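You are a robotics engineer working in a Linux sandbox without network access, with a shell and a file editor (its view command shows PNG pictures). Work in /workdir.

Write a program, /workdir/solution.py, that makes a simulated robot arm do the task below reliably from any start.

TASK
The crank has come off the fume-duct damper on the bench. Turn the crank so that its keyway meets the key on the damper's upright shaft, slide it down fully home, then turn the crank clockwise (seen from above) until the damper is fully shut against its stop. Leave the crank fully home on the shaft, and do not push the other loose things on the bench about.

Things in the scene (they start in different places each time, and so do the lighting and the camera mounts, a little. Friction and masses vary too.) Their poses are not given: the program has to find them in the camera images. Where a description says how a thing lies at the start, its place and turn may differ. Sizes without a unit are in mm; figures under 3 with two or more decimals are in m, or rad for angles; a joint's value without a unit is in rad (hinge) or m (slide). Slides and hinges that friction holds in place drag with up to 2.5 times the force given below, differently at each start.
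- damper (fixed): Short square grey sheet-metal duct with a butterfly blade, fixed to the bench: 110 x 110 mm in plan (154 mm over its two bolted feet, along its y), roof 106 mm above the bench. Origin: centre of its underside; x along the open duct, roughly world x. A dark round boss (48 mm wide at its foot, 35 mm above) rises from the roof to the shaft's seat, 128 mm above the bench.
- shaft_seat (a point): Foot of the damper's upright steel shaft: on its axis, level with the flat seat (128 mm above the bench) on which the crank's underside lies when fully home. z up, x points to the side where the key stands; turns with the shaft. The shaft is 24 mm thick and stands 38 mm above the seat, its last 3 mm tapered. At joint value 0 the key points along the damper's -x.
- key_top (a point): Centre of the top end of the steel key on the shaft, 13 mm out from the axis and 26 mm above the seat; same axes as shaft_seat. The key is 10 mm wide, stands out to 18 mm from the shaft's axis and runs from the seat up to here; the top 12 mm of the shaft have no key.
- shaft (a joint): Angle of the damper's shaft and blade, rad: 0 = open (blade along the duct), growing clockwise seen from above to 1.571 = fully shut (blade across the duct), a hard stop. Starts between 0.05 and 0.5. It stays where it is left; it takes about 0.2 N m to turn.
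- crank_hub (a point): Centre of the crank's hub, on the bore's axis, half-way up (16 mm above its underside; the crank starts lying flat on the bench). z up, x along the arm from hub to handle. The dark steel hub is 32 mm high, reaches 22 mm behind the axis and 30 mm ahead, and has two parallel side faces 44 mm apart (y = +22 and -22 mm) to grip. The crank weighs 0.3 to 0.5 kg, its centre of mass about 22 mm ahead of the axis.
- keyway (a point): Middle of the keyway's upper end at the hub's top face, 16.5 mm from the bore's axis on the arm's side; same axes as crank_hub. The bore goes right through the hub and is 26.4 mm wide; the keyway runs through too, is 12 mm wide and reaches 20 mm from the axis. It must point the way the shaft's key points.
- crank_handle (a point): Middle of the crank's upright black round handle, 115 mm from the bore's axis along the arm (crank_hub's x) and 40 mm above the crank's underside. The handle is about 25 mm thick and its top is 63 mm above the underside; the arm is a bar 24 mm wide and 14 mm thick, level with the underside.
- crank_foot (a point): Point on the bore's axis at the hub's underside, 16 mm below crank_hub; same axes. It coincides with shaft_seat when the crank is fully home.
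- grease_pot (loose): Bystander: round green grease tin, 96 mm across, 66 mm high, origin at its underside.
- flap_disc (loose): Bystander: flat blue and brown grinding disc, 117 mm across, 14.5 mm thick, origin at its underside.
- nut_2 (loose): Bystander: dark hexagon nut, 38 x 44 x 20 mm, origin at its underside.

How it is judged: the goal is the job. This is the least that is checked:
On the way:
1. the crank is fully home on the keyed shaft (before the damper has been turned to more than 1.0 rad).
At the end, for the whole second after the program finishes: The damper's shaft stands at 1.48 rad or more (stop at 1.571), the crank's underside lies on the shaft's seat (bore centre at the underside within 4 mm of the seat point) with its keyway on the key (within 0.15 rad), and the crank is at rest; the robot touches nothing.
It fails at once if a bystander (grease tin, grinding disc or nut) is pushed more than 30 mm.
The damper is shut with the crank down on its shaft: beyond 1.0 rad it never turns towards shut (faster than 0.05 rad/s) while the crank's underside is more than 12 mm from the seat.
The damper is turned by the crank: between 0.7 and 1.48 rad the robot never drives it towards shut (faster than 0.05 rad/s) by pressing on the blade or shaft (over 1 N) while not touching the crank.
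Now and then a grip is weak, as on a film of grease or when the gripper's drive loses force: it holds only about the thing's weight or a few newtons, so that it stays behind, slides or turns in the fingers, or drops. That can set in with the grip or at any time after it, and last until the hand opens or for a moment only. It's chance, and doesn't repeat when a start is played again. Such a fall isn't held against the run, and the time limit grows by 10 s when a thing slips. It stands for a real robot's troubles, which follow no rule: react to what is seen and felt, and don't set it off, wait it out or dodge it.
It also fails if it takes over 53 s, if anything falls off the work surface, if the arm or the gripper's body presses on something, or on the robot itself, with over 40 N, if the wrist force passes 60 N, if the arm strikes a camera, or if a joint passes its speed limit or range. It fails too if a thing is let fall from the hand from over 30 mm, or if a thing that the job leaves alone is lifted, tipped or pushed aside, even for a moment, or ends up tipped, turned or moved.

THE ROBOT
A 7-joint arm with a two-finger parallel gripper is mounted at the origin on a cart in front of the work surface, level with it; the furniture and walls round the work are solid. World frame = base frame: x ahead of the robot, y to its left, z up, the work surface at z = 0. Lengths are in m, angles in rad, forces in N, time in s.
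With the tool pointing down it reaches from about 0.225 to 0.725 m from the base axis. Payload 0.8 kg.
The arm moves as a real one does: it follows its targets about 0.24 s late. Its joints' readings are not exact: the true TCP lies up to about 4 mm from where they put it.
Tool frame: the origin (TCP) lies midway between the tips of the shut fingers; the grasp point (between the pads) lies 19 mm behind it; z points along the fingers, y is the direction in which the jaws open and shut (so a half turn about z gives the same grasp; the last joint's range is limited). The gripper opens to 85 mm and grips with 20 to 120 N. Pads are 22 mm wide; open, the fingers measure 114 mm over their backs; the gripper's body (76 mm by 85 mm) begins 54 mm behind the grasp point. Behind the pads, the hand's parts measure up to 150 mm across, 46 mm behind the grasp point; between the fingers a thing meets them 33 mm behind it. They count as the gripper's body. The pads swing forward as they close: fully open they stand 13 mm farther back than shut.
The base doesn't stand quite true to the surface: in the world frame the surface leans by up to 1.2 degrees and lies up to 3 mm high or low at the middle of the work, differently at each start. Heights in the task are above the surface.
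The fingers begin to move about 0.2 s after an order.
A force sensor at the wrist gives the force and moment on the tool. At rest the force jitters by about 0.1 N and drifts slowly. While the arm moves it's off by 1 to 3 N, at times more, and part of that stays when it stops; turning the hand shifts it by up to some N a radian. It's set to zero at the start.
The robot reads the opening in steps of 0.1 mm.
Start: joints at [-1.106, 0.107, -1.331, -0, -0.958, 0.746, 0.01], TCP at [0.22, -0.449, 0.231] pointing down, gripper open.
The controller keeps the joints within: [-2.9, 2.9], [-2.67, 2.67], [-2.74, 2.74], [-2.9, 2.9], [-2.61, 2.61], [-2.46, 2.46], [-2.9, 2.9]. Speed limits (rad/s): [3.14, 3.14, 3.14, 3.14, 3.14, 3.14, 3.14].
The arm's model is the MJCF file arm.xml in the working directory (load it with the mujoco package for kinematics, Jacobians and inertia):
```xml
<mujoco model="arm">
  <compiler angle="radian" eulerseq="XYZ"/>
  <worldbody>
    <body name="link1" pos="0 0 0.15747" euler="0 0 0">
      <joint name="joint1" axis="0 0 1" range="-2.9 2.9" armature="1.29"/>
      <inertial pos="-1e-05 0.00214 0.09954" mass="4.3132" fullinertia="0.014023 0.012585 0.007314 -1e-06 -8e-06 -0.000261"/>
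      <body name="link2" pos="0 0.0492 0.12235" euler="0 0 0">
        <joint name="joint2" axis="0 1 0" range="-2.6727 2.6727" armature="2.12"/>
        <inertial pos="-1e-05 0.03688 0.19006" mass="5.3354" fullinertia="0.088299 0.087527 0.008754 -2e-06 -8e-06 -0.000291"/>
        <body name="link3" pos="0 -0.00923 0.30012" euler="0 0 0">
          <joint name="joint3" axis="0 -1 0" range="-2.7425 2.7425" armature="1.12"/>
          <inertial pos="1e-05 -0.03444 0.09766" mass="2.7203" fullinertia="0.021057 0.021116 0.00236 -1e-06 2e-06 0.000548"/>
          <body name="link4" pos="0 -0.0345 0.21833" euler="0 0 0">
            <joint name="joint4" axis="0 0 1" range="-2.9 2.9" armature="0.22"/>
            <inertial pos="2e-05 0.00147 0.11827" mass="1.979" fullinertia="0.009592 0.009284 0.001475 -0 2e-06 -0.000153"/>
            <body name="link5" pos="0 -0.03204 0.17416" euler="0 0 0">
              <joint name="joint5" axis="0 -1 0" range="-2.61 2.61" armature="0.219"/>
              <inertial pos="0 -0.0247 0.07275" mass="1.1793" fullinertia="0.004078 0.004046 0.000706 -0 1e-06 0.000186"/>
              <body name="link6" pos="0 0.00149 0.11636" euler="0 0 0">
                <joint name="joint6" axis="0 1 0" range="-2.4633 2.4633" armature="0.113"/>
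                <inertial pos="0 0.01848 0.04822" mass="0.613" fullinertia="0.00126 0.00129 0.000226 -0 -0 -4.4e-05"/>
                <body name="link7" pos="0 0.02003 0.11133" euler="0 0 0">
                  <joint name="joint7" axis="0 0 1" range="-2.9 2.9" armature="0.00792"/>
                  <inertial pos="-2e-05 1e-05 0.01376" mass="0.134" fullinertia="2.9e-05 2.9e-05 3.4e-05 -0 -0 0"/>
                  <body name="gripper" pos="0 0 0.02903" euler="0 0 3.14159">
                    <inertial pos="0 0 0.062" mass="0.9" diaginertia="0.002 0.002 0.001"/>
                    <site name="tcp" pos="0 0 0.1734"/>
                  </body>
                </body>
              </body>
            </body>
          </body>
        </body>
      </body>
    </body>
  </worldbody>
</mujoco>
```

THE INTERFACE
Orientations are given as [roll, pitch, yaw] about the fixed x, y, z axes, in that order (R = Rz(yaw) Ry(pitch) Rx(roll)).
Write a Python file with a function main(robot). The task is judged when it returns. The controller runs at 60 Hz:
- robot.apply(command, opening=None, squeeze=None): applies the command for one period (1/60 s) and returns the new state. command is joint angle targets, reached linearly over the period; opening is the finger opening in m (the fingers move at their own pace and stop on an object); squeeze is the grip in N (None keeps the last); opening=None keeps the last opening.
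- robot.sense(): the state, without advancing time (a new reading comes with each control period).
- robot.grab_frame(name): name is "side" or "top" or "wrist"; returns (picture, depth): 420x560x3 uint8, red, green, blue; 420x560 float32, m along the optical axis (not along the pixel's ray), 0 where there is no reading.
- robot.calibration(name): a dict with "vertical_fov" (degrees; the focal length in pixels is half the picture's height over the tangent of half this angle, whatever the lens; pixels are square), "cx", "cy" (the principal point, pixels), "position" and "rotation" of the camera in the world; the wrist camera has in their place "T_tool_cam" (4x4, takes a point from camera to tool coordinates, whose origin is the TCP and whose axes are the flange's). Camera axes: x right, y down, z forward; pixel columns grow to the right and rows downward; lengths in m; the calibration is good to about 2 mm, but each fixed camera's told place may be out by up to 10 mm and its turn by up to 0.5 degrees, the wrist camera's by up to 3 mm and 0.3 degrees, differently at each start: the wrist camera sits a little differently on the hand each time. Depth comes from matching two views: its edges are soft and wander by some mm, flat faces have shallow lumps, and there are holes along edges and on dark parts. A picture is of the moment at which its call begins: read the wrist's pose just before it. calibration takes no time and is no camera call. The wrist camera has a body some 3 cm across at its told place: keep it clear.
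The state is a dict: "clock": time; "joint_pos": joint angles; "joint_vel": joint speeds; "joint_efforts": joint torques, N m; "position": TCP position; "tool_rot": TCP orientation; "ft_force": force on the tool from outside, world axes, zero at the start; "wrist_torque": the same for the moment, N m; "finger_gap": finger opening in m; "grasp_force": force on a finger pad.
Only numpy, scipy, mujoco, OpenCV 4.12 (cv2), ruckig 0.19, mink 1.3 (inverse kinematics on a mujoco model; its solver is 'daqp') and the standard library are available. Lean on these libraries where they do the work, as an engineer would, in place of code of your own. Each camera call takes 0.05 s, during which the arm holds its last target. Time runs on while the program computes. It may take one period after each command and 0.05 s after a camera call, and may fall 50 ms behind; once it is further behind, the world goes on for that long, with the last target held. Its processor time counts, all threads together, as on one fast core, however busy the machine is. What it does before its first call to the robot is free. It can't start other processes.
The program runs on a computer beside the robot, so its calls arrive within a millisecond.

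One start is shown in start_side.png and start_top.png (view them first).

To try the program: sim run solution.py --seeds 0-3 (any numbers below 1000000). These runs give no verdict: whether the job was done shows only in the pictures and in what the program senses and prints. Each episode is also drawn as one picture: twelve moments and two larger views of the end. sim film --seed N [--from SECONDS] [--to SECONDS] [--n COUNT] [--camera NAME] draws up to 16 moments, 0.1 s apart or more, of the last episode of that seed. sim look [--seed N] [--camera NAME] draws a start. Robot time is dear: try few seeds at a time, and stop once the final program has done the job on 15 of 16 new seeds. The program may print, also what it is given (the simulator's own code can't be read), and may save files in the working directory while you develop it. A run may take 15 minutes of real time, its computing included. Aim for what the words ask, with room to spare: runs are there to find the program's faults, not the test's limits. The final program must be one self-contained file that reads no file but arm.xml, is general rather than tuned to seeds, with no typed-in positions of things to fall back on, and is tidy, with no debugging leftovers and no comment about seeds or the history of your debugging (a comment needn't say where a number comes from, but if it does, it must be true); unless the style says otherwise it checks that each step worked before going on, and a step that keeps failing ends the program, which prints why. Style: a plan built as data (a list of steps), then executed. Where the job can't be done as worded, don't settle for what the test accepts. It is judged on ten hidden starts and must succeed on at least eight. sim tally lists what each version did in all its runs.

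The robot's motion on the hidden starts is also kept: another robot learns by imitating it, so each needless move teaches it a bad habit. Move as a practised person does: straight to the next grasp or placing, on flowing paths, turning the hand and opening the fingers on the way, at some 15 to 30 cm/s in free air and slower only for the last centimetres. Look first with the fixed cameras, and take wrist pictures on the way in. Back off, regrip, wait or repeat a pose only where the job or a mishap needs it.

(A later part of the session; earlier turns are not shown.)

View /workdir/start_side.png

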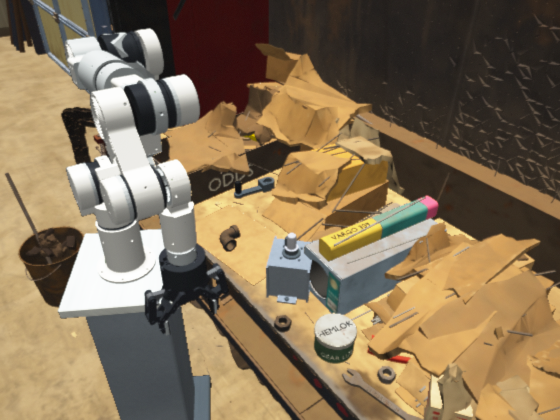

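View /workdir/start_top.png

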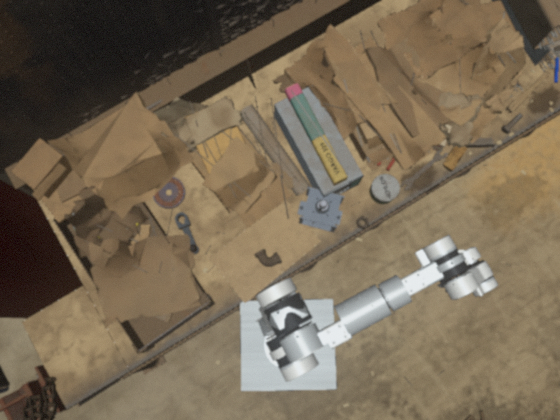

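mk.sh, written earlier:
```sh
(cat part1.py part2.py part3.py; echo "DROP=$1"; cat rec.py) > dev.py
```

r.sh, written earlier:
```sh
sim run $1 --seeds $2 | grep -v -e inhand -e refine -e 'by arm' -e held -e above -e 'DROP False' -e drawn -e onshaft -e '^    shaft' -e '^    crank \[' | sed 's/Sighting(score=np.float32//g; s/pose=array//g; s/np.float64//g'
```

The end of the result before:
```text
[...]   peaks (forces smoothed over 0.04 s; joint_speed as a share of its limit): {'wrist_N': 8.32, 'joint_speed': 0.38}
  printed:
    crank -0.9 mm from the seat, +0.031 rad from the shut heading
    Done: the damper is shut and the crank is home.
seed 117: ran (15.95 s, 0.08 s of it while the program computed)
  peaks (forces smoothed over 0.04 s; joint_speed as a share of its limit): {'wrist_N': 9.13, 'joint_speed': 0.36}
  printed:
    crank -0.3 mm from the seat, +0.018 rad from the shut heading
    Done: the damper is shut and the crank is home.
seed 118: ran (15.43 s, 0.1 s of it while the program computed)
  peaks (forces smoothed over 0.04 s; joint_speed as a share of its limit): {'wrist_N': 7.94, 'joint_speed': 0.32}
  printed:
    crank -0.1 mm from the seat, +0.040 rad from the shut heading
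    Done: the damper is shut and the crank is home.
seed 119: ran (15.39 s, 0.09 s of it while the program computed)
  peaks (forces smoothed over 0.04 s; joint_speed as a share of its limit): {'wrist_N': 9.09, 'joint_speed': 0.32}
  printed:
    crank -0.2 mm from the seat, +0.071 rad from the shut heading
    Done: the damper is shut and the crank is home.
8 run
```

```bash
cd /workdir && sh mk.sh False; sed -i 's/Job.approach, [34])/Job.approach, 1)/' dev.py; sim run dev.py --seeds 115 | cut -c1-200 | tee /tmp/o; python show.py $(grep TAG /tmp/o | awk '{print $2}')
```

View /workdir/pics/a.png

View /workdir/pics/film_76_109.png

```text
seed 115: ran (4.16 s, 0.11 s of it while the program computed)
  peaks (forces smoothed over 0.04 s; joint_speed as a share of its limit): {'wrist_N': 0.79, 'joint_speed': 0.38}
  printed:
    DROP False
    TAG 8312
    0.00 survey
    above [ 0.5029 -0.148  -0.0028 -0.0084 -0.0018  5.0615] 0.5345937
    0.02 approach
    crank None 0.11138468
    2.3 s, approach: the crank is not where it was expected
    Giving up after 1 tries: the crank is not where it was expected.
seed 115 drawn, picture: /workdir/pics/film_85_115.png
1 run
```

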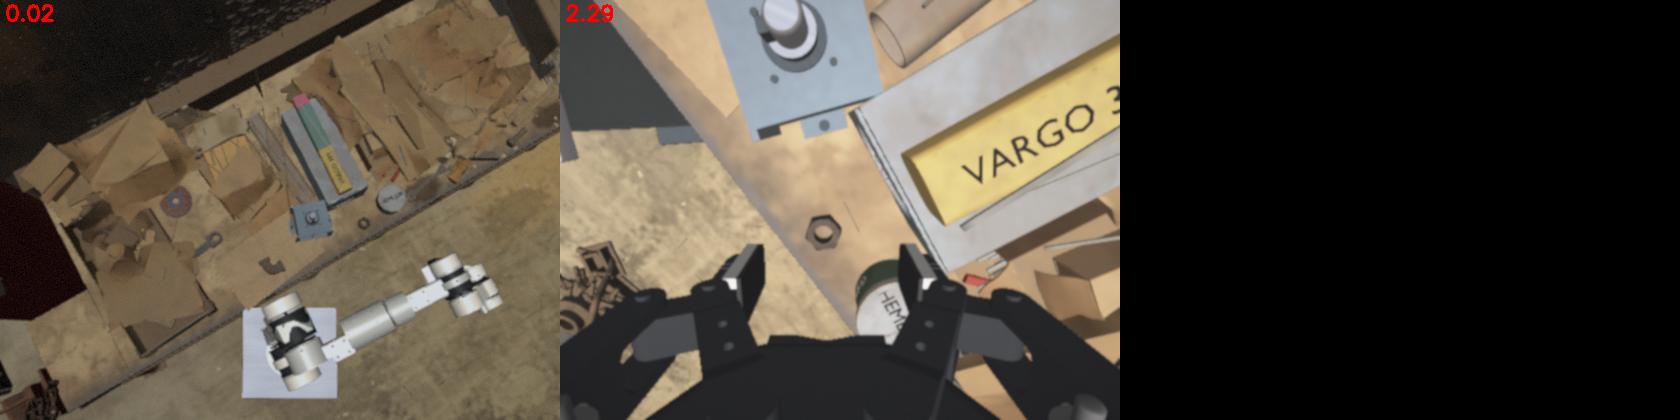

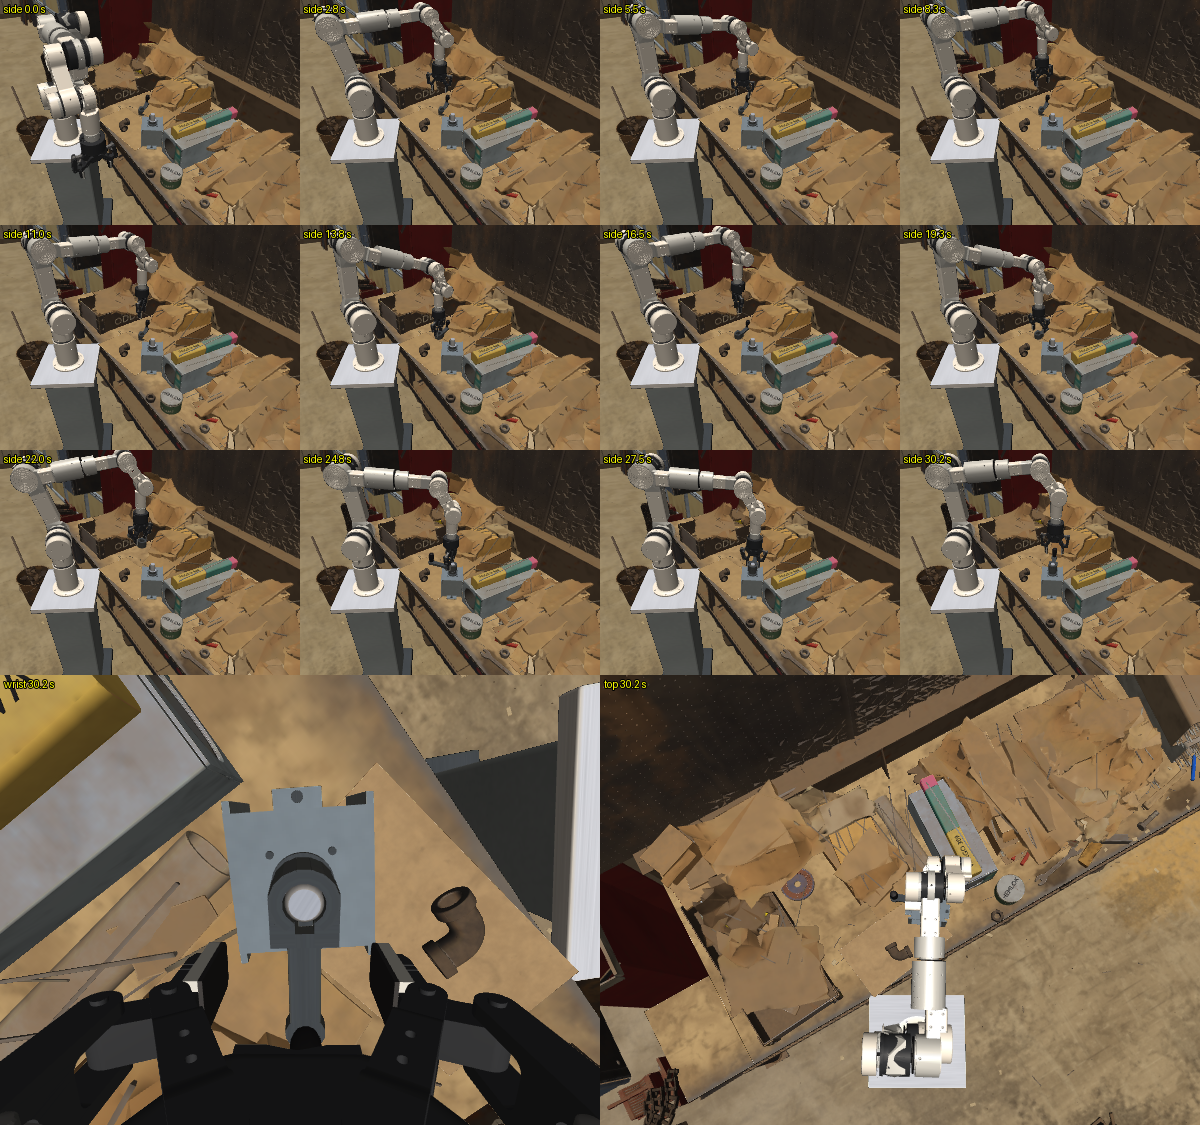

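```bash
cd /workdir && cat > t15.py <<'E'
exec(open('t11.py').read().split("if __name__")[0])
rows=[]
for tag,c in (('8312',None),('2622',None),('8385',None)):
    d=pickle.load(open('data/run_%s.pkl'%tag,'rb')); P=pic(d['pics'][0]); b=fit_bench(P.cloud(3))
    c,s=find_crank(P,on_plane(b,(0.40,0.27),0,0),(.12,.12),.005,ALL_TURNS,.06); print(tag,c,s)
    g=on_plane(b,WORK_MIDDLE,0,0); x,y=grid(.404,.704,.005); col=P.colour(g,at_height(x,y,HUB_TOP)); h=P.surface(g,at_height(x,y,HUB_TOP))[...,2]
    gr=col[abs(h)<.008]+1; gt,gl=np.median(gr[:,2]/gr[:,0]),np.median(gr.sum(1)); print(gt,gl)
    x,y=grid(.2,.36,.002); g=on_plane(b,(.45,.08),0,0); col=P.colour(g,at_height(x,y,.02)); h=P.surface(g,at_height(x,y,.02))[...,2]
    tint=(col[...,2]+1)/(col[...,0]+1)/gt; light=col.sum(-1)/gl
    J=lambda a:cv2.applyColorMap(np.nan_to_num(np.clip(a,0,1)*255).astype(np.uint8),cv2.COLORMAP_JET)
    rows.append(np.hstack([i[::-1,::-1] for i in (np.clip(col[...,::-1]*1.5,0,255).astype(np.uint8),J((tint-.8)/1.2),J(light/1.5),J(h/.12))]))
cv2.imwrite('pics/a.png',cv2.resize(np.vstack(rows),None,fx=1.4,fy=1.4))
E
python t15.py
```

View /workdir/pics/a.png

```text
8312 [ 0.387  0.252 -0.006 -0.008 -0.002  2.269] 0.5242618
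0.6643212 334.5
2622 [ 0.504  0.291 -0.004 -0.01  -0.019  2.967] 1.0587579
0.67357755 370.85938
8385 [ 0.357  0.313  0.003  0.014 -0.001  0.698] 0.8026767
0.6848273 386.8369
```

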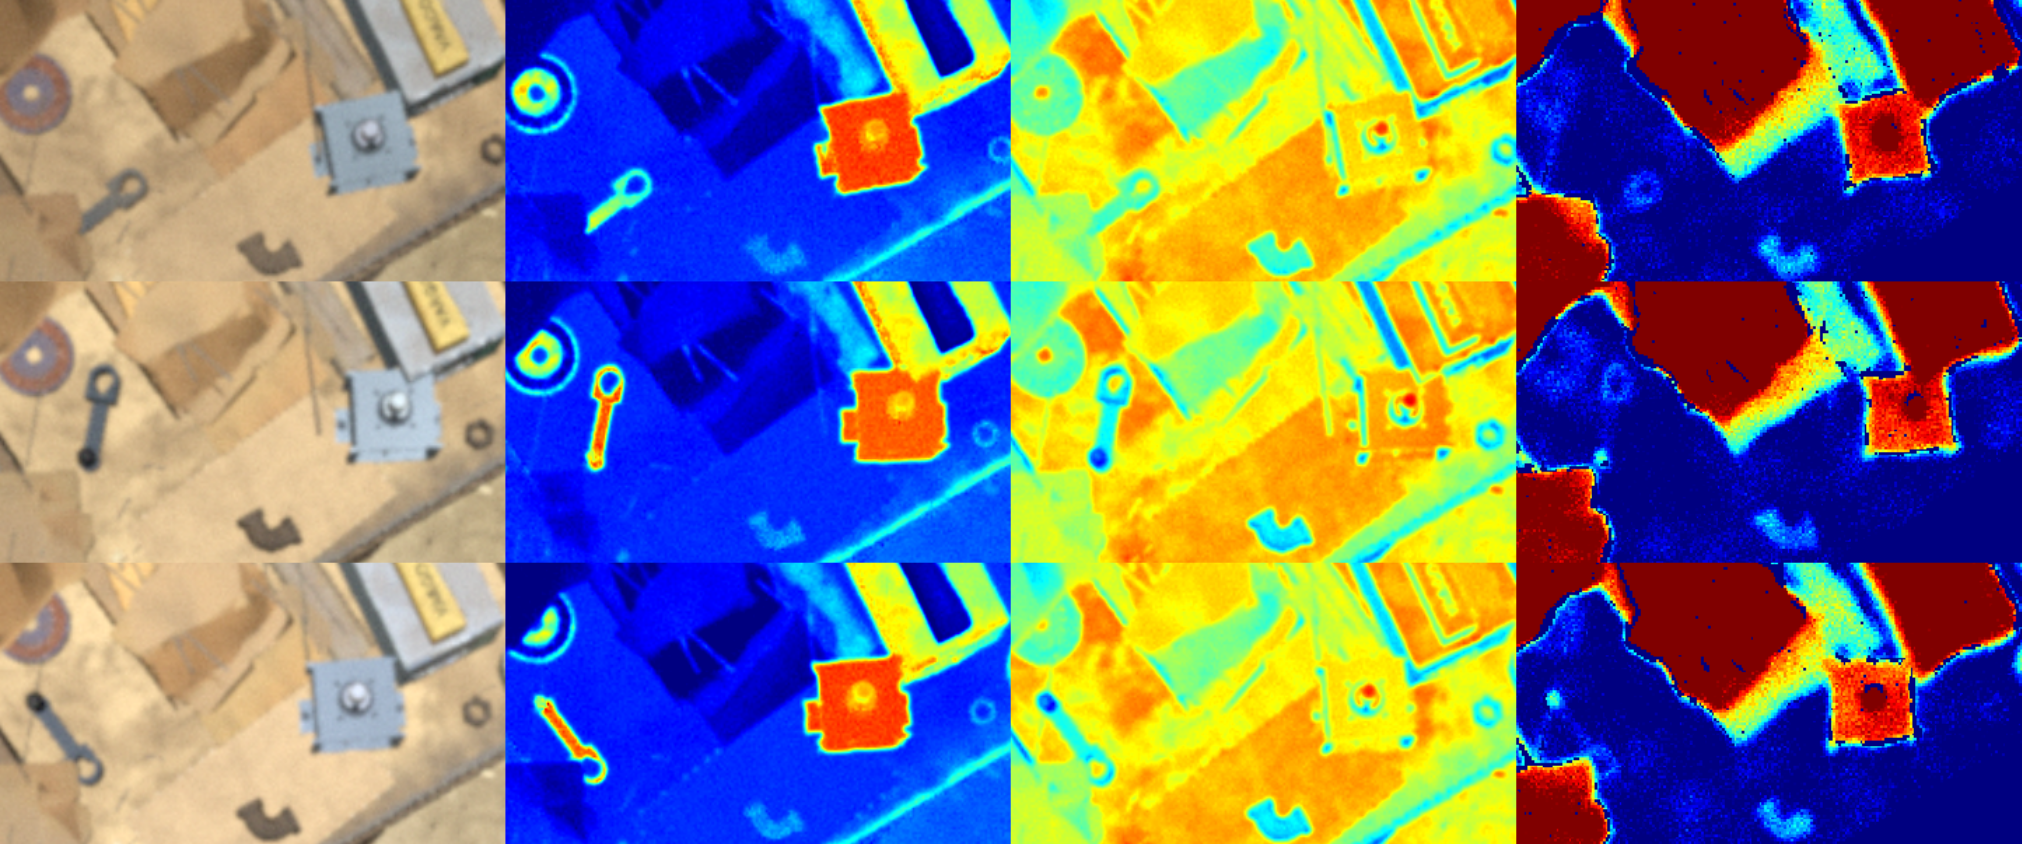

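```bash
cd /workdir && ls data | grep -v run_ | head -70 | tr '\n' ' '; grep -l -i 'top' t[0-9]*.py; head -20 t3.py; ls *.py
```

```text
fix_1799222842135.pkl fix_1799222842161.pkl fix_1799222842398.pkl fix_1799222842719.pkl fix_1799222847093.pkl fix_1799222847390.pkl fix_1799222847649.pkl fix_1799222847936.pkl fly_3730.pkl fly_4050.pkl fly_4333.pkl t1.py
t11.py
t13.py
t14.py
t15.py
t3.py
t4.py
t6.py
t7.py
from t2 import *
def hands(tag):
    d=pickle.load(open('data/run_%s.pkl'%tag,'rb')); out=[]
    for n,st,f,c in d['pics']:
        T=np.eye(4);T[:3,:3]=Rotation.from_euler('xyz',st['tool_rot']).as_matrix();T[:3,3]=st['position']; out.append(T@np.diag([-1.,1,-1,1]))
    return out
if __name__=='__main__':
  for tag,idx,g in [('6133',[2,3,10],[0.353,0.3321,5.9341]),('6360',[2,3],[.36,.33,5.76]),('8766',[2,3],[.405,.25,.698]),('0400',[2,3],[.524,.3,2.618])]:
    P=pics(tag)
    for i in idx:
        b=fit_bench(P[i].cloud(5)); r=find_crank(P[i],on_plane(b,g[:2],0,g[2]),(.04,.04),.003,np.radians(np.arange(-15,16,5)),.008)
        print(tag,i,refine_crank(P[i],r))
  for tag,idx,ask in [('6133',[4,5,12,13,16],0),('6360',[4,5],0),('8766',[4,5],-.095),('8766',[4,8],-0.0),('9136',[4,5],0)]:
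    P=pics(tag);H=hands(tag)
    for i in idx:
        g=offset(offset(np.r_[0,0,-.005,0,0,ask]),x=-.014)
        c=tm(fit_held_crank,P[i],pose_of(H[i]@matrix(g),0)); print(tag,i,None if c is None else pose_of(np.linalg.inv(H[i])@matrix(c),0))
  for tag,idx in [('6133',[1,4,7,8]),('6360',[1,4]),('8766',[1,4,11,12]),('9136',[1,5]),('0400',[1,4])]:
    P=pics(tag)
    print(tag,'top',fit_bench(P[0].cloud(3)),[fit_bench(P[i].cloud(5)) for i in idx])
cap.py
coarse.py
dev.py
dev0.py
dev1.py
dev2.py
dev3.py
dev4.py
dev5.py
dev6.py
fly.py
id.py
inj.py
part1.py
part2.py
part3.py
rec.py
show.py
solution.py
t1.py
t10.py
t11.py
t12.py
t13.py
t14.py
t15.py
t2.py
t3.py
t4.py
t5.py
t6.py
t7.py
t8.py
t9.py
top.py
top2.py
util.py
v1.py
v2.py
v3.py
v4.py
```

```bash
cd /workdir && cp part1.py old/part1_b.py && python - <<'E'
def rep(a,b):
    global p
    assert p.count(a)==1,a
    p=p.replace(a,b)
p=open('part1.py').read()
rep('''            look = np.clip((tint - 1.15) / 0.3, 0, 1) * np.clip((1.15 - light) / 0.2, 0, 1)
        hidden = (height > HANDLE_TOP + 0.015) | (height < -0.04) | (light == 0)
''','''            look = np.clip((tint - 1.12) / 0.25, 0, 1) * np.clip((1.15 - light) / 0.2, 0, 1)
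        tall = height > HANDLE_TOP + 0.015
        # The shaded side of a tall grey thing looks like steel, and its depth is soft.
        wall = cv2.dilate(np.uint8(tall & (tint > 1.3)), None, iterations=round(slack / 4 / step)) > 0
        hidden = tall | wall | (height < -0.04) | (light == 0)
''')
rep('''    def _sample(self, image, points, interpolation):
        q = (points - self.eye) @ self.R
        uv = (self.focal * q[..., :2] / q[..., 2:] + self.centre).astype(np.float32)
        return cv2.remap(image, uv, None, interpolation), q[..., 2]
''','''    def _project(self, points):
        q = (points - self.eye) @ self.R
        return (self.focal * q[..., :2] / q[..., 2:] + self.centre).astype(np.float32), q[..., 2]

    def _sample(self, image, points, interpolation):
        uv, depth = self._project(points)
        return cv2.remap(image, uv, None, interpolation), depth

    def pixels_near(self, point, radius):
        uv, depth = self._project(point)
        v, u = np.indices(self.depth.shape)
        return np.hypot(u - uv[0], v - uv[1]) < self.focal * radius / depth

    def paint_out(self, pixels):
        """Give these pixels the picture's usual colour, so that nothing is found there."""
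        self.rgb[pixels] = np.median(self.rgb[::4, ::4], axis=(0, 1))
''')
open('part1.py','w').write(p)
p=open('part3.py').read()
i=p.index('    def look_from_above'); j=p.index('    def draw_out')
p=p[:i]+'''    def look_from_above(self):
        """Search the overhead picture for the crank, and go over it.

        A crank that has been moved is among what has changed in the picture. Before it has
        been touched, the last match was a false one and the next best is taken.
        """
        arm = self.arm

        def sighted():
            picture = arm.picture("top")
            picture.paint_out(cv2.blur(abs(picture.rgb - self.overview.rgb).sum(axis=-1), (3, 3)) < 40)
            return self.sight_from_above(picture)

        if self.picked_at is None:
            self.overview.paint_out(self.overview.pixels_near(offset(self.crank, CRANK_MIDDLE)[:3], 0.08))
            found = self.sight_from_above(self.overview)
        elif not (found := sighted()):
            aside = offset(self.damper, x=-0.15, y=-0.2, z=SEAT + SHAFT_TOP + 0.05)
            self.travel(np.r_[aside[:5], wrist_heading(aside)], FINGERS)
            arm.run()
            found = sighted()
        if not found:
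            raise StepFailed("unseen", "the overhead camera shows no crank on its underside within reach")
        self.travel(reachable(offset(self.crank, x=0.03, z=0.18)), FINGERS)

'''+p[j:]
open('part3.py','w').write(p)
E
cat > t16.py <<'E'
exec(open('t11.py').read().split("if __name__")[0])
O={}; exec(open('old/part1_b.py').read(),O)
def both(f,p):
    P=pic(p); g=on_plane(fit_bench(P.cloud(3)),WORK_MIDDLE,0,0)
    c,s=f(P,g,WORK_REACH,.005,ALL_TURNS,.06)
    P.paint_out(P.pixels_near(offset(c,CRANK_MIDDLE)[:3],0.08))
    c2,s2=f(P,g,WORK_REACH,.005,ALL_TURNS,.06)
    return '%s %.2f | 2nd %s %.2f'%(c[[0,1,5]],s,c2[:2],s2)
for fn in sorted(glob.glob('data/run_*.pkl'),key=os.path.getmtime):
    d=pickle.load(open(fn,'rb')); p=d['pics'][0]
    W=pic(d['pics'][1]); P=pic(p); c,_=find_crank(P,on_plane(fit_bench(P.cloud(3)),WORK_MIDDLE,0,0),WORK_REACH,.005,ALL_TURNS,.06)
    g=on_plane(fit_bench(W.cloud(5)),c[:2],0,c[5]); w=[f(W,g,(.04,.04),.003,np.radians(np.arange(-15,16,5)),.008) for f in (O['find_crank'],find_crank)]
    print(fn[-8:-4],both(O['find_crank'],p),'  NEW ',both(find_crank,p),' wrist %.2f %.2f d=%.3f'%(w[0][1],w[1][1],abs(w[0][0]-w[1][0]).max()))
E
python t16.py
```

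```text
1824 [0.375 0.277 1.047] 0.92 | 2nd [0.376 0.049] 0.49   NEW  [0.375 0.277 1.047] 0.95 | 2nd [0.526 0.409] 0.44  wrist 0.55 0.49 d=0.000
9136 [0.428 0.255 2.618] 1.02 | 2nd [ 0.5   -0.152] 0.46   NEW  [0.428 0.255 2.618] 1.05 | 2nd [0.518 0.402] 0.45  wrist 0.36 0.39 d=0.003
6360 [0.352 0.32  5.76 ] 0.80 | 2nd [ 0.371 -0.096] 0.41   NEW  [0.352 0.32  5.76 ] 0.83 | 2nd [0.493 0.407] 0.45  wrist 0.00 0.00 d=0.000
0400 [0.518 0.3   2.618] 1.02 | 2nd [ 0.5   -0.292] 0.40   NEW  [0.518 0.3   2.618] 1.06 | 2nd [0.508 0.402] 0.39  wrist 0.03 0.03 d=0.005
8766 [0.397 0.248 0.698] 1.01 | 2nd [ 0.38  -0.125] 0.51   NEW  [0.397 0.248 0.698] 1.05 | 2nd [0.55  0.372] 0.43  wrist 0.22 0.06 d=0.262
8837 [0.358 0.267 0.873] 0.81 | 2nd [ 0.487 -0.32 ] 0.43   NEW  [0.358 0.267 0.873] 0.88 | 2nd [ 0.482 -0.315] 0.45  wrist 0.66 0.67 d=0.000
4713 [0.403 0.272 0.873] 0.92 | 2nd [ 0.582 -0.243] 0.45   NEW  [0.403 0.272 0.873] 0.98 | 2nd [ 0.5   -0.287] 0.45  wrist 0.17 0.06 d=0.087
6133 [0.353 0.332 5.934] 0.59 | 2nd [0.518 0.377] 0.44   NEW  [0.353 0.332 5.934] 0.64 | 2nd [0.518 0.377] 0.48  wrist 0.00 0.00 d=0.000
4852 [0.413 0.278 0.349] 0.83 | 2nd [ 0.513 -0.118] 0.40   NEW  [0.413 0.278 0.349] 0.88 | 2nd [0.545 0.41 ] 0.37  wrist 0.11 0.11 d=0.000
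1789 [0.397 0.262 2.269] 0.75 | 2nd [0.518 0.382] 0.46   NEW  [0.397 0.262 2.269] 0.78 | 2nd [0.518 0.382] 0.46  wrist 0.77 0.75 d=0.000
6081 [0.351 0.324 6.109] 0.84 | 2nd [ 0.457 -0.023] 0.50   NEW  [0.351 0.324 6.109] 0.87 | 2nd [0.503 0.423] 0.45  wrist 0.00 0.00 d=0.000
1166 [0.352 0.325 5.76 ] 0.90 | 2nd [ 0.493 -0.143] 0.47   NEW  [0.357 0.325 5.76 ] 0.93 | 2nd [0.502 0.378] 0.48  wrist 0.81 0.82 d=0.000
5327 [0.393 0.273 2.443] 0.83 | 2nd [ 0.405 -0.155] 0.53   NEW  [0.393 0.273 2.443] 0.87 | 2nd [0.531 0.404] 0.44  wrist 0.99 0.99 d=0.000
9091 [0.416 0.314 6.109] 1.00 | 2nd [ 0.687 -0.068] 0.46   NEW  [0.416 0.314 6.109] 1.04 | 2nd [0.5   0.433] 0.40  wrist 1.05 1.05 d=0.000
9937 [0.407 0.233 1.92 ] 0.83 | 2nd [ 0.41 -0.11] 0.53   NEW  [0.407 0.233 1.92 ] 0.86 | 2nd [0.531 0.396] 0.42  wrist 0.86 0.87 d=0.000
4182 [0.442 0.273 1.92 ] 1.03 | 2nd [0.526 0.376] 0.48   NEW  [0.442 0.273 1.92 ] 1.08 | 2nd [0.526 0.376] 0.49  wrist 0.99 0.96 d=0.000
1898 [0.367 0.317 5.585] 0.77 | 2nd [ 0.503 -0.372] 0.42   NEW  [0.367 0.317 5.585] 0.81 | 2nd [ 0.503 -0.372] 0.42  wrist 0.90 0.90 d=0.000
7477 [0.428 0.347 3.84 ] 0.97 | 2nd [ 0.503 -0.143] 0.51   NEW  [0.428 0.347 3.84 ] 1.02 | 2nd [0.506 0.361] 0.39  wrist 0.98 0.98 d=0.000
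9298 [0.34 0.29 0.  ] 0.95 | 2nd [ 0.508 -0.143] 0.51   NEW  [0.34 0.29 0.  ] 0.98 | 2nd [0.552 0.353] 0.39  wrist 1.03 1.04 d=0.000
5552 [0.398 0.238 0.349] 0.89 | 2nd [ 0.498 -0.123] 0.57   NEW  [0.398 0.238 0.349] 0.94 | 2nd [ 0.572 -0.388] 0.47  wrist 0.85 0.91 d=0.000
4021 [0.503 0.303 2.443] 0.87 | 2nd [ 0.394 -0.069] 0.43   NEW  [0.503 0.303 2.443] 0.90 | 2nd [ 0.535 -0.375] 0.38  wrist 0.72 0.72 d=0.087
9750 [0.483 0.322 3.84 ] 0.88 | 2nd [ 0.508 -0.133] 0.50   NEW  [0.483 0.322 3.84 ] 0.92 | 2nd [0.557 0.368] 0.42  wrist 0.88 0.89 d=0.000
9668 [0.404 0.354 4.538] 0.95 | 2nd [ 0.557 -0.308] 0.40   NEW  [0.404 0.354 4.538] 0.99 | 2nd [0.483 0.392] 0.38  wrist 1.06 1.07 d=0.000
6710 [0.34 0.33 0.  ] 0.76 | 2nd [ 0.39  -0.075] 0.57   NEW  [0.345 0.33  0.   ] 0.78 | 2nd [0.498 0.407] 0.43  wrist 0.74 0.71 d=0.000
8864 [0.448 0.347 3.84 ] 0.71 | 2nd [ 0.357 -0.122] 0.44   NEW  [0.448 0.347 3.84 ] 0.79 | 2nd [ 0.497 -0.407] 0.40  wrist 0.99 0.99 d=0.000
7753 [0.396 0.266 1.396] 0.78 | 2nd [ 0.518 -0.138] 0.48   NEW  [0.396 0.266 1.396] 0.84 | 2nd [0.538 0.367] 0.49  wrist 0.89 0.90 d=0.000
6589 [0.428 0.387 3.84 ] 0.89 | 2nd [ 0.488 -0.133] 0.49   NEW  [0.428 0.387 3.84 ] 0.96 | 2nd [0.493 0.407] 0.44  wrist 1.05 1.06 d=0.000
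6611 [0.433 0.235 2.618] 0.86 | 2nd [0.533 0.362] 0.46   NEW  [0.433 0.235 2.618] 0.95 | 2nd [0.533 0.362] 0.48  wrist 1.00 1.01 d=0.000
9519 [0.422 0.25  0.524] 0.93 | 2nd [0.807 0.007] 0.41   NEW  [0.422 0.25  0.524] 0.97 | 2nd [0.56  0.377] 0.46  wrist 0.88 0.90 d=0.000
8385 [0.357 0.313 0.698] 0.79 | 2nd [ 0.367 -0.04 ] 0.42   NEW  [0.357 0.313 0.698] 0.83 | 2nd [ 0.493 -0.382] 0.42  wrist 0.71 0.69 d=0.000
7328 [0.433 0.253 2.443] 0.82 | 2nd [ 0.407 -0.147] 0.47   NEW  [0.433 0.253 2.443] 0.89 | 2nd [ 0.453 -0.372] 0.44  wrist 0.81 0.76 d=0.000
2622 [0.504 0.291 2.967] 1.04 | 2nd [0.541 0.386] 0.41   NEW  [0.504 0.291 2.967] 1.08 | 2nd [0.536 0.389] 0.43  wrist 0.66 0.64 d=0.003
8312 [ 0.503 -0.148  5.061] 0.54 | 2nd [0.387 0.252] 0.51   NEW  [0.387 0.252 2.269] 0.65 | 2nd [0.513 0.392] 0.48  wrist 0.00 0.00 d=0.000
```

```bash
cd /workdir && sed -i 's/iterations=round(slack \/ 4 \/ step)/iterations=int(0.3 * slack \/ step)/' part1.py && sh mk.sh False; sed -i 's/Job.approach, [34])/Job.approach, 1)/' dev.py; sim run dev.py --seeds 109 | cut -c1-200 | tee /tmp/o; T=$(grep TAG /tmp/o | awk '{print $2}'); python show.py $T; python show.py $T 4.3 5.1 3
```

View /workdir/pics/a.png

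```text
seed 109: ran (4.66 s, 0.12 s of it while the program computed)
  peaks (forces smoothed over 0.04 s; joint_speed as a share of its limit): {'wrist_N': 1.1, 'joint_speed': 0.38}
  printed:
    DROP False
    TAG 5266
    0.00 survey
    above [ 0.3929  0.178   0.0019 -0.0219 -0.0102  1.2217] 0.9502534
    0.02 approach
       refine [ 0.3962  0.1959  0.0031 -0.0295 -0.0075  1.2217] [ 0.3958  0.1969  0.001  -0.0295 -0.0075  1.2225] 0.717391304347826
    crank [ 0.3958  0.1969  0.001  -0.0295 -0.0075  1.2225] 0.9131156
    room {1: inf, -1: np.float64(0.055499999999999994)} {1: np.float64(0.0), -1: np.float64(0.24)} -1
    2.8 s, approach: there is no room for the hand beside the hub
    Giving up after 1 tries: there is no room for the hand beside the hub.
seed 109 drawn, picture: /workdir/pics/film_86_109.png
1 run
```

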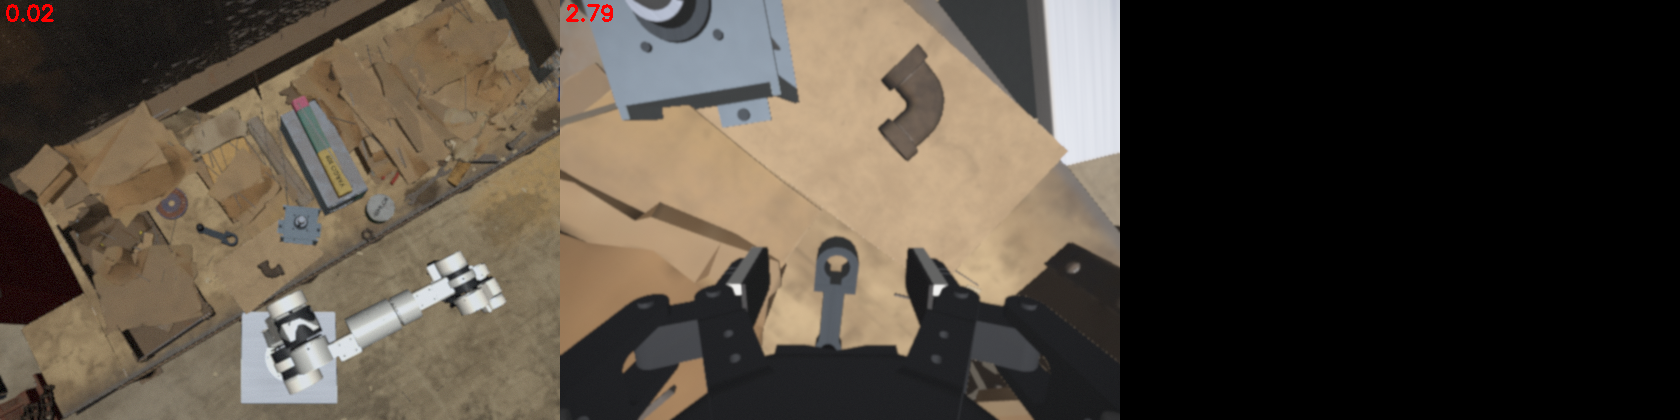

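```bash
cd /workdir && sed -i "s/and about halve a turn that the wrist's limit has left over/and take out some of a turn that the wrist's limit has left over/" part3.py && cat part1.py part2.py part3.py | grep -v '#DEV' > solution.py && python - <<'E'
import ast,re
s=open('solution.py').read(); t=ast.parse(s)
names=set()
for n in ast.walk(t):
    if isinstance(n,(ast.FunctionDef,ast.ClassDef)): names.add(n.name)
    if isinstance(n,ast.Name) and isinstance(n.ctx,ast.Store): names.add(n.id)
    if isinstance(n,ast.Attribute) and isinstance(n.ctx,ast.Store): names.add(n.attr)
    if isinstance(n,ast.alias): names.add(n.asname or n.name)
print([n for n in names if len(re.findall(r'\b%s\b'%n,s))<2], max(map(len,s.split('\n'))))
E
grep -n 'print(' solution.py; grep -h -B4 -e 'TAG 8766' -e 'TAG 5552' -e 'TAG 4852' /tmp/bash_jobs.*/*/stdout | grep -e '^seed' -e TAG | cut -c1-30 | head -12
```

```text
['max_velocity', 'target_position', '_', 'main', 'current_position', 'max_jerk', 'max_acceleration'] 119
631:def footprint(half_x, half_y, x=0.0, y=0.0):
635:FINGERS = footprint(0.03, 0.06)
636:KNUCKLES = footprint(0.03, 0.09)
637:CAMERA = footprint(0.02, 0.02, x=-0.066)
638:LOAD = np.vstack([FINGERS, footprint(0.09, 0.03, x=0.04)])
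759:            cover[side] = np.mean(self.clutter.under(hand, footprint(0.02, 0.02, y=side * 0.04)) > hand[2] + 0.07)
760:            height[side] = np.mean(self.clutter.under(hand, footprint(0.02, 0.02, y=side * 0.06)))
983:        print(f"crank {lift * 1e3:+.1f} mm from the seat, {past:+.3f} rad from the shut heading")
1119:            print(f"{job.arm.state['clock']:.1f} s, {step.__name__}: {failure}")
1123:                print(f"Giving up after {limit} tries: {failure}.")
1127:    print("Done: the damper is shut and the crank is home.")
```

```bash
cd /workdir && sh mk.sh False; sh r.sh dev.py 19,115,101 | cut -c1-160
```

```text
seed 19: ran (17.52 s, 0.17 s of it while the program computed)
  peaks (forces smoothed over 0.04 s; joint_speed as a share of its limit): {'wrist_N': 9.54, 'joint_speed': 0.45}
  printed:
    TAG 4852
    0.00 survey
    0.02 approach
    room {1: inf, -1: (0.08549999999999999)} {1: (0.0), -1: (0.0)} -1
    3.27 descend
    tight 0.035 0.0
    5.07 grip
    grip 0.042688000000000004 85.60931275736948
    5.48 carry
    9.08 line_up
    key -0.27420352285438954 0.925 2.657389130735404 [-0.004   0.0105  0.2615]
    10.27 slide_home
    pressed -0.0004662947570624465 [-1.0283  0.7132  8.9038] [ 0.0138  0.2013 -0.0179]
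    12.08 turn
    stop 0.16867151674364322 [-0.3825 -0.3449  1.1072] [ 2.2587 -1.2988  2.4116]
    14.80 let_go
    15.10 withdraw
    crank -0.3 mm from the seat, +0.010 rad from the shut heading
    Done: the damper is shut and the crank is home.
seed 115: ran (15.94 s, 0.12 s of it while the program computed)
  peaks (forces smoothed over 0.04 s; joint_speed as a share of its limit): {'wrist_N': 8.56, 'joint_speed': 0.45}
  printed:
    TAG 8312
    0.00 survey
    0.02 approach
    room {1: inf, -1: inf} {1: (0.0), -1: (0.0)} 1
    3.02 descend
    tight 0.035 0.0
    4.81 grip
    grip 0.042804 88.61373737454414
    5.22 carry
    7.42 line_up
    key 0.18680081294158288 0.8125 3.2943934665313757 [-0.0033  0.0116  0.2296]
    8.57 slide_home
    pressed -0.0008043952116116859 [-1.6363  0.4856  8.2472] [-0.0075  0.2091 -0.008 ]
    10.41 turn
    stop 0.16637713668073761 [0.1538 0.6627 1.0542] [-2.3355  5.5712  3.4955]
    13.28 let_go
    13.57 withdraw
    crank -0.7 mm from the seat, +0.022 rad from the shut heading
    Done: the damper is shut and the crank is home.
seed 101: ran (17.84 s, 0.12 s of it while the program computed)
  peaks (forces smoothed over 0.04 s; joint_speed as a share of its limit): {'wrist_N': 9.05, 'joint_speed': 0.29}
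  printed:
    TAG 2622
    0.00 survey
    0.02 approach
    room {1: (0.096), -1: inf} {1: (0.04), -1: (0.0)} 1
    3.23 descend
    tight 0.09 0.0
    6.21 grip
    grip 0.042572 84.72889408003539
    6.62 carry
    6.8 s, carry: the grip went weak
    6.84 let_go
    7.14 settle
    7.46 grip
    grip 0.042572 83.85050940793008
    7.88 carry
    10.44 line_up
    key 0.04698779589009017 0.75 3.0265804494798836 [-0.0022  0.0146  0.2519]
    11.56 slide_home
    pressed -0.0003504949954371561 [-1.0934  1.0214  8.411 ] [-0.015   0.2525  0.013 ]
    13.38 turn
    stop -1.1588166034582672 [-0.7748  0.4449  1.0853] [-2.3735 -1.3662  5.869 ]
    14.4 s, turn: something blocks the damper 1.16 rad short of shut
    14.39 turn
    stop -1.1592226294639665 [-1.1385  0.4713  1.0283] [-2.1494 -2.6906  2.1856]
    15.1 s, turn: something blocks the damper 1.16 rad short of shut
    Giving up after 2 tries: something blocks the damper 1.16 rad short of shut.
3 run
```

```bash
cd /workdir && sim run solution.py --seeds 120-135 | sed 's/(forces smoothed.*limit)//' | grep -v printed:
```

```text
seed 120: ran (16.34 s, 0.09 s of it while the program computed)
  peaks : {'wrist_N': 9.11, 'joint_speed': 0.32}
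    crank +1.1 mm from the seat, +0.054 rad from the shut heading
    Done: the damper is shut and the crank is home.
seed 121: ran (17.53 s, 0.1 s of it while the program computed)
  peaks : {'wrist_N': 8.82, 'joint_speed': 0.33}
    crank -0.7 mm from the seat, +0.038 rad from the shut heading
    Done: the damper is shut and the crank is home.
seed 122: ran (17.92 s, 0.1 s of it while the program computed)
  peaks : {'wrist_N': 8.13, 'joint_speed': 0.39}
    crank -0.5 mm from the seat, +0.014 rad from the shut heading
    Done: the damper is shut and the crank is home.
seed 123: ran (16.27 s, 0.1 s of it while the program computed)
  peaks : {'wrist_N': 8.66, 'joint_speed': 0.33}
    crank -0.7 mm from the seat, +0.041 rad from the shut heading
    Done: the damper is shut and the crank is home.
seed 124: ran (15.98 s, 0.08 s of it while the program computed)
  peaks : {'wrist_N': 8.75, 'joint_speed': 0.32}
    crank -0.5 mm from the seat, +0.027 rad from the shut heading
    Done: the damper is shut and the crank is home.
seed 125: ran (16.23 s, 0.07 s of it while the program computed)
  peaks : {'wrist_N': 9.26, 'joint_speed': 0.32}
    crank +0.0 mm from the seat, +0.017 rad from the shut heading
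    Done: the damper is shut and the crank is home.
seed 126: ran (15.71 s, 0.09 s of it while the program computed)
  peaks : {'wrist_N': 8.42, 'joint_speed': 0.4}
    crank -0.7 mm from the seat, +0.045 rad from the shut heading
    Done: the damper is shut and the crank is home.
seed 127: ran (17.28 s, 0.1 s of it while the program computed)
  peaks : {'wrist_N': 8.04, 'joint_speed': 0.33}
    crank -0.4 mm from the seat, +0.021 rad from the shut heading
    Done: the damper is shut and the crank is home.
seed 128: ran (33.07 s, 0.07 s of it while the program computed)
  peaks : {'wrist_N': 8.4, 'joint_speed': 0.54}
    3.5 s, approach: there is no room for the hand beside the hub
    12.0 s, approach: there is no room for the hand beside the hub
    crank -0.2 mm from the seat, +0.025 rad from the shut heading
    Done: the damper is shut and the crank is home.
seed 129: ran (17.03 s, 0.08 s of it while the program computed)
  peaks : {'wrist_N': 8.16, 'joint_speed': 0.33}
    crank -0.4 mm from the seat, +0.050 rad from the shut heading
    Done: the damper is shut and the crank is home.
seed 130: ran (16.29 s, 0.07 s of it while the program computed)
  peaks : {'wrist_N': 9.45, 'joint_speed': 0.35}
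    crank -0.2 mm from the seat, +0.036 rad from the shut heading
    Done: the damper is shut and the crank is home.
seed 131: ran (17.63 s, 0.1 s of it while the program computed)
  peaks : {'wrist_N': 9.43, 'joint_speed': 0.38}
    crank -0.2 mm from the seat, +0.034 rad from the shut heading
    Done: the damper is shut and the crank is home.
seed 132: ran (15.63 s, 0.08 s of it while the program computed)
  peaks : {'wrist_N': 7.89, 'joint_speed': 0.33}
    crank -0.4 mm from the seat, +0.003 rad from the shut heading
    Done: the damper is shut and the crank is home.
seed 133: ran (6.51 s, 0.29 s of it while the program computed)
  peaks : {'wrist_N': 0.93, 'joint_speed': 0.36}
    3.4 s, approach: the crank is not where it was expected
    4.4 s, find_again: the wrist camera shows no crank lying on its underside
    4.4 s, look_from_above: the overhead camera shows no crank on its underside within reach
    4.4 s, look_from_above: the overhead camera shows no crank on its underside within reach
    4.4 s, look_from_above: the overhead camera shows no crank on its underside within reach
    Giving up after 3 tries: the overhead camera shows no crank on its underside within reach.
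seed 134: ran (17.53 s, 0.08 s of it while the program computed)
  peaks : {'wrist_N': 8.93, 'joint_speed': 0.32}
    crank -0.6 mm from the seat, +0.016 rad from the shut heading
    Done: the damper is shut and the crank is home.
seed 135: ran (16.61 s, 0.07 s of it while the program computed)
  peaks : {'wrist_N': 9.17, 'joint_speed': 0.34}
    13.1 s, turn: something blocks the damper 1.07 rad short of shut
    13.9 s, turn: something blocks the damper 1.07 rad short of shut
    Giving up after 2 tries: something blocks the damper 1.07 rad short of shut.
seed 120 drawn, picture: /workdir/pics/film_105_120.png
seed 121 drawn, picture: /workdir/pics/film_105_121.png
seed 122 drawn, picture: /workdir/pics/film_105_122.png
seed 123 drawn, picture: /workdir/pics/film_105_123.png
seed 124 drawn, picture: /workdir/pics/film_105_124.png
seed 125 drawn, picture: /workdir/pics/film_105_125.png
seed 126 drawn, picture: /workdir/pics/film_105_126.png
seed 127 drawn, picture: /workdir/pics/film_105_127.png
seed 128 drawn, picture: /workdir/pics/film_105_128.png
seed 129 drawn, picture: /workdir/pics/film_105_129.png
seed 130 drawn, picture: /workdir/pics/film_105_130.png
seed 131 drawn, picture: /workdir/pics/film_105_131.png
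seed 132 drawn, picture: /workdir/pics/film_105_132.png
seed 133 drawn, picture: /workdir/pics/film_105_133.png
seed 134 drawn, picture: /workdir/pics/film_105_134.png
seed 135 drawn, picture: /workdir/pics/film_105_135.png
16 run
```

View /workdir/pics/film_105_135.png

```bash
cd /workdir && sim run dev.py --seeds 133 | cut -c1-200 | tee /tmp/o; T=$(grep TAG /tmp/o | awk '{print $2}'); python show.py $T
```

View /workdir/pics/a.png

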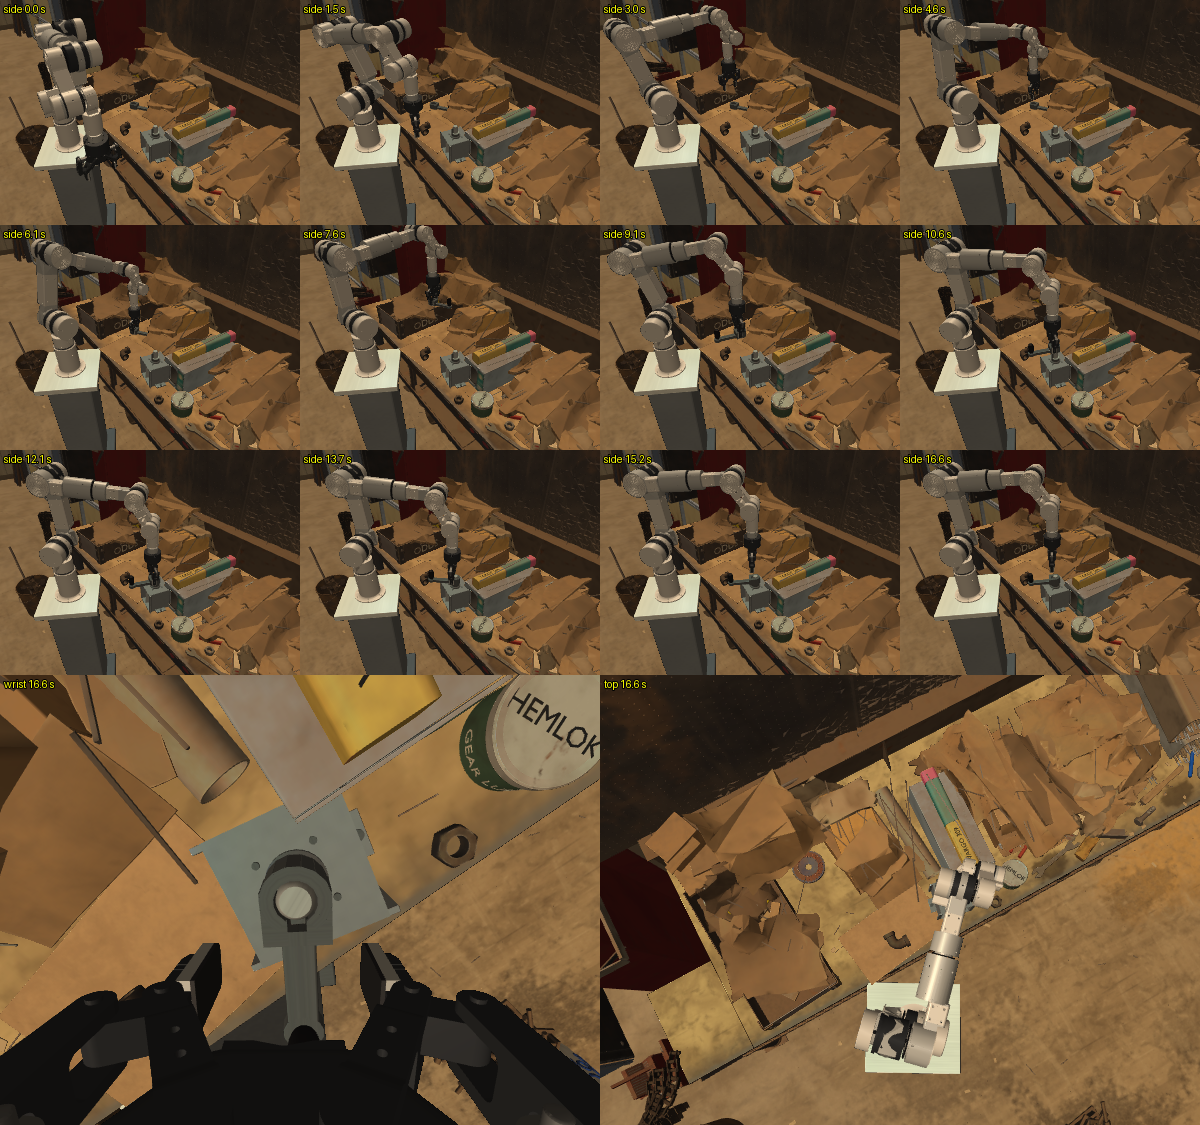

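```text
seed 133: ran (6.6 s, 0.38 s of it while the program computed)
  peaks (forces smoothed over 0.04 s; joint_speed as a share of its limit): {'wrist_N': 0.93, 'joint_speed': 0.36}
  printed:
    DROP False
    TAG 8209
    0.00 survey
    above [ 0.3267  0.33   -0.0076 -0.0079 -0.0055  0.5236] 0.4424441
    0.02 approach
    crank None 0.26780775
    3.4 s, approach: the crank is not where it was expected
    3.39 let_go
    3.39 find_again
    again [ 0.3128  0.3268  0.0001 -0.0175  0.0066  0.5236] 0.27074283
    4.5 s, find_again: the wrist camera shows no crank lying on its underside
    4.47 look_from_above
    above [ 0.5279 -0.387  -0.0008 -0.0079 -0.0055  1.2217] 0.36630094
    4.5 s, look_from_above: the overhead camera shows no crank on its underside within reach
    4.47 look_from_above
    above [ 0.5279 -0.387  -0.0008 -0.0079 -0.0055  1.2217] 0.36630094
    4.5 s, look_from_above: the overhead camera shows no crank on its underside within reach
    4.47 look_from_above
    above [ 0.5279 -0.387  -0.0008 -0.0079 -0.0055  1.2217] 0.36630094
    4.5 s, look_from_above: the overhead camera shows no crank on its underside within reach
    Giving up after 3 tries: the overhead camera shows no crank on its underside within reach.
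seed 133 drawn, picture: /workdir/pics/film_106_133.png
1 run
```

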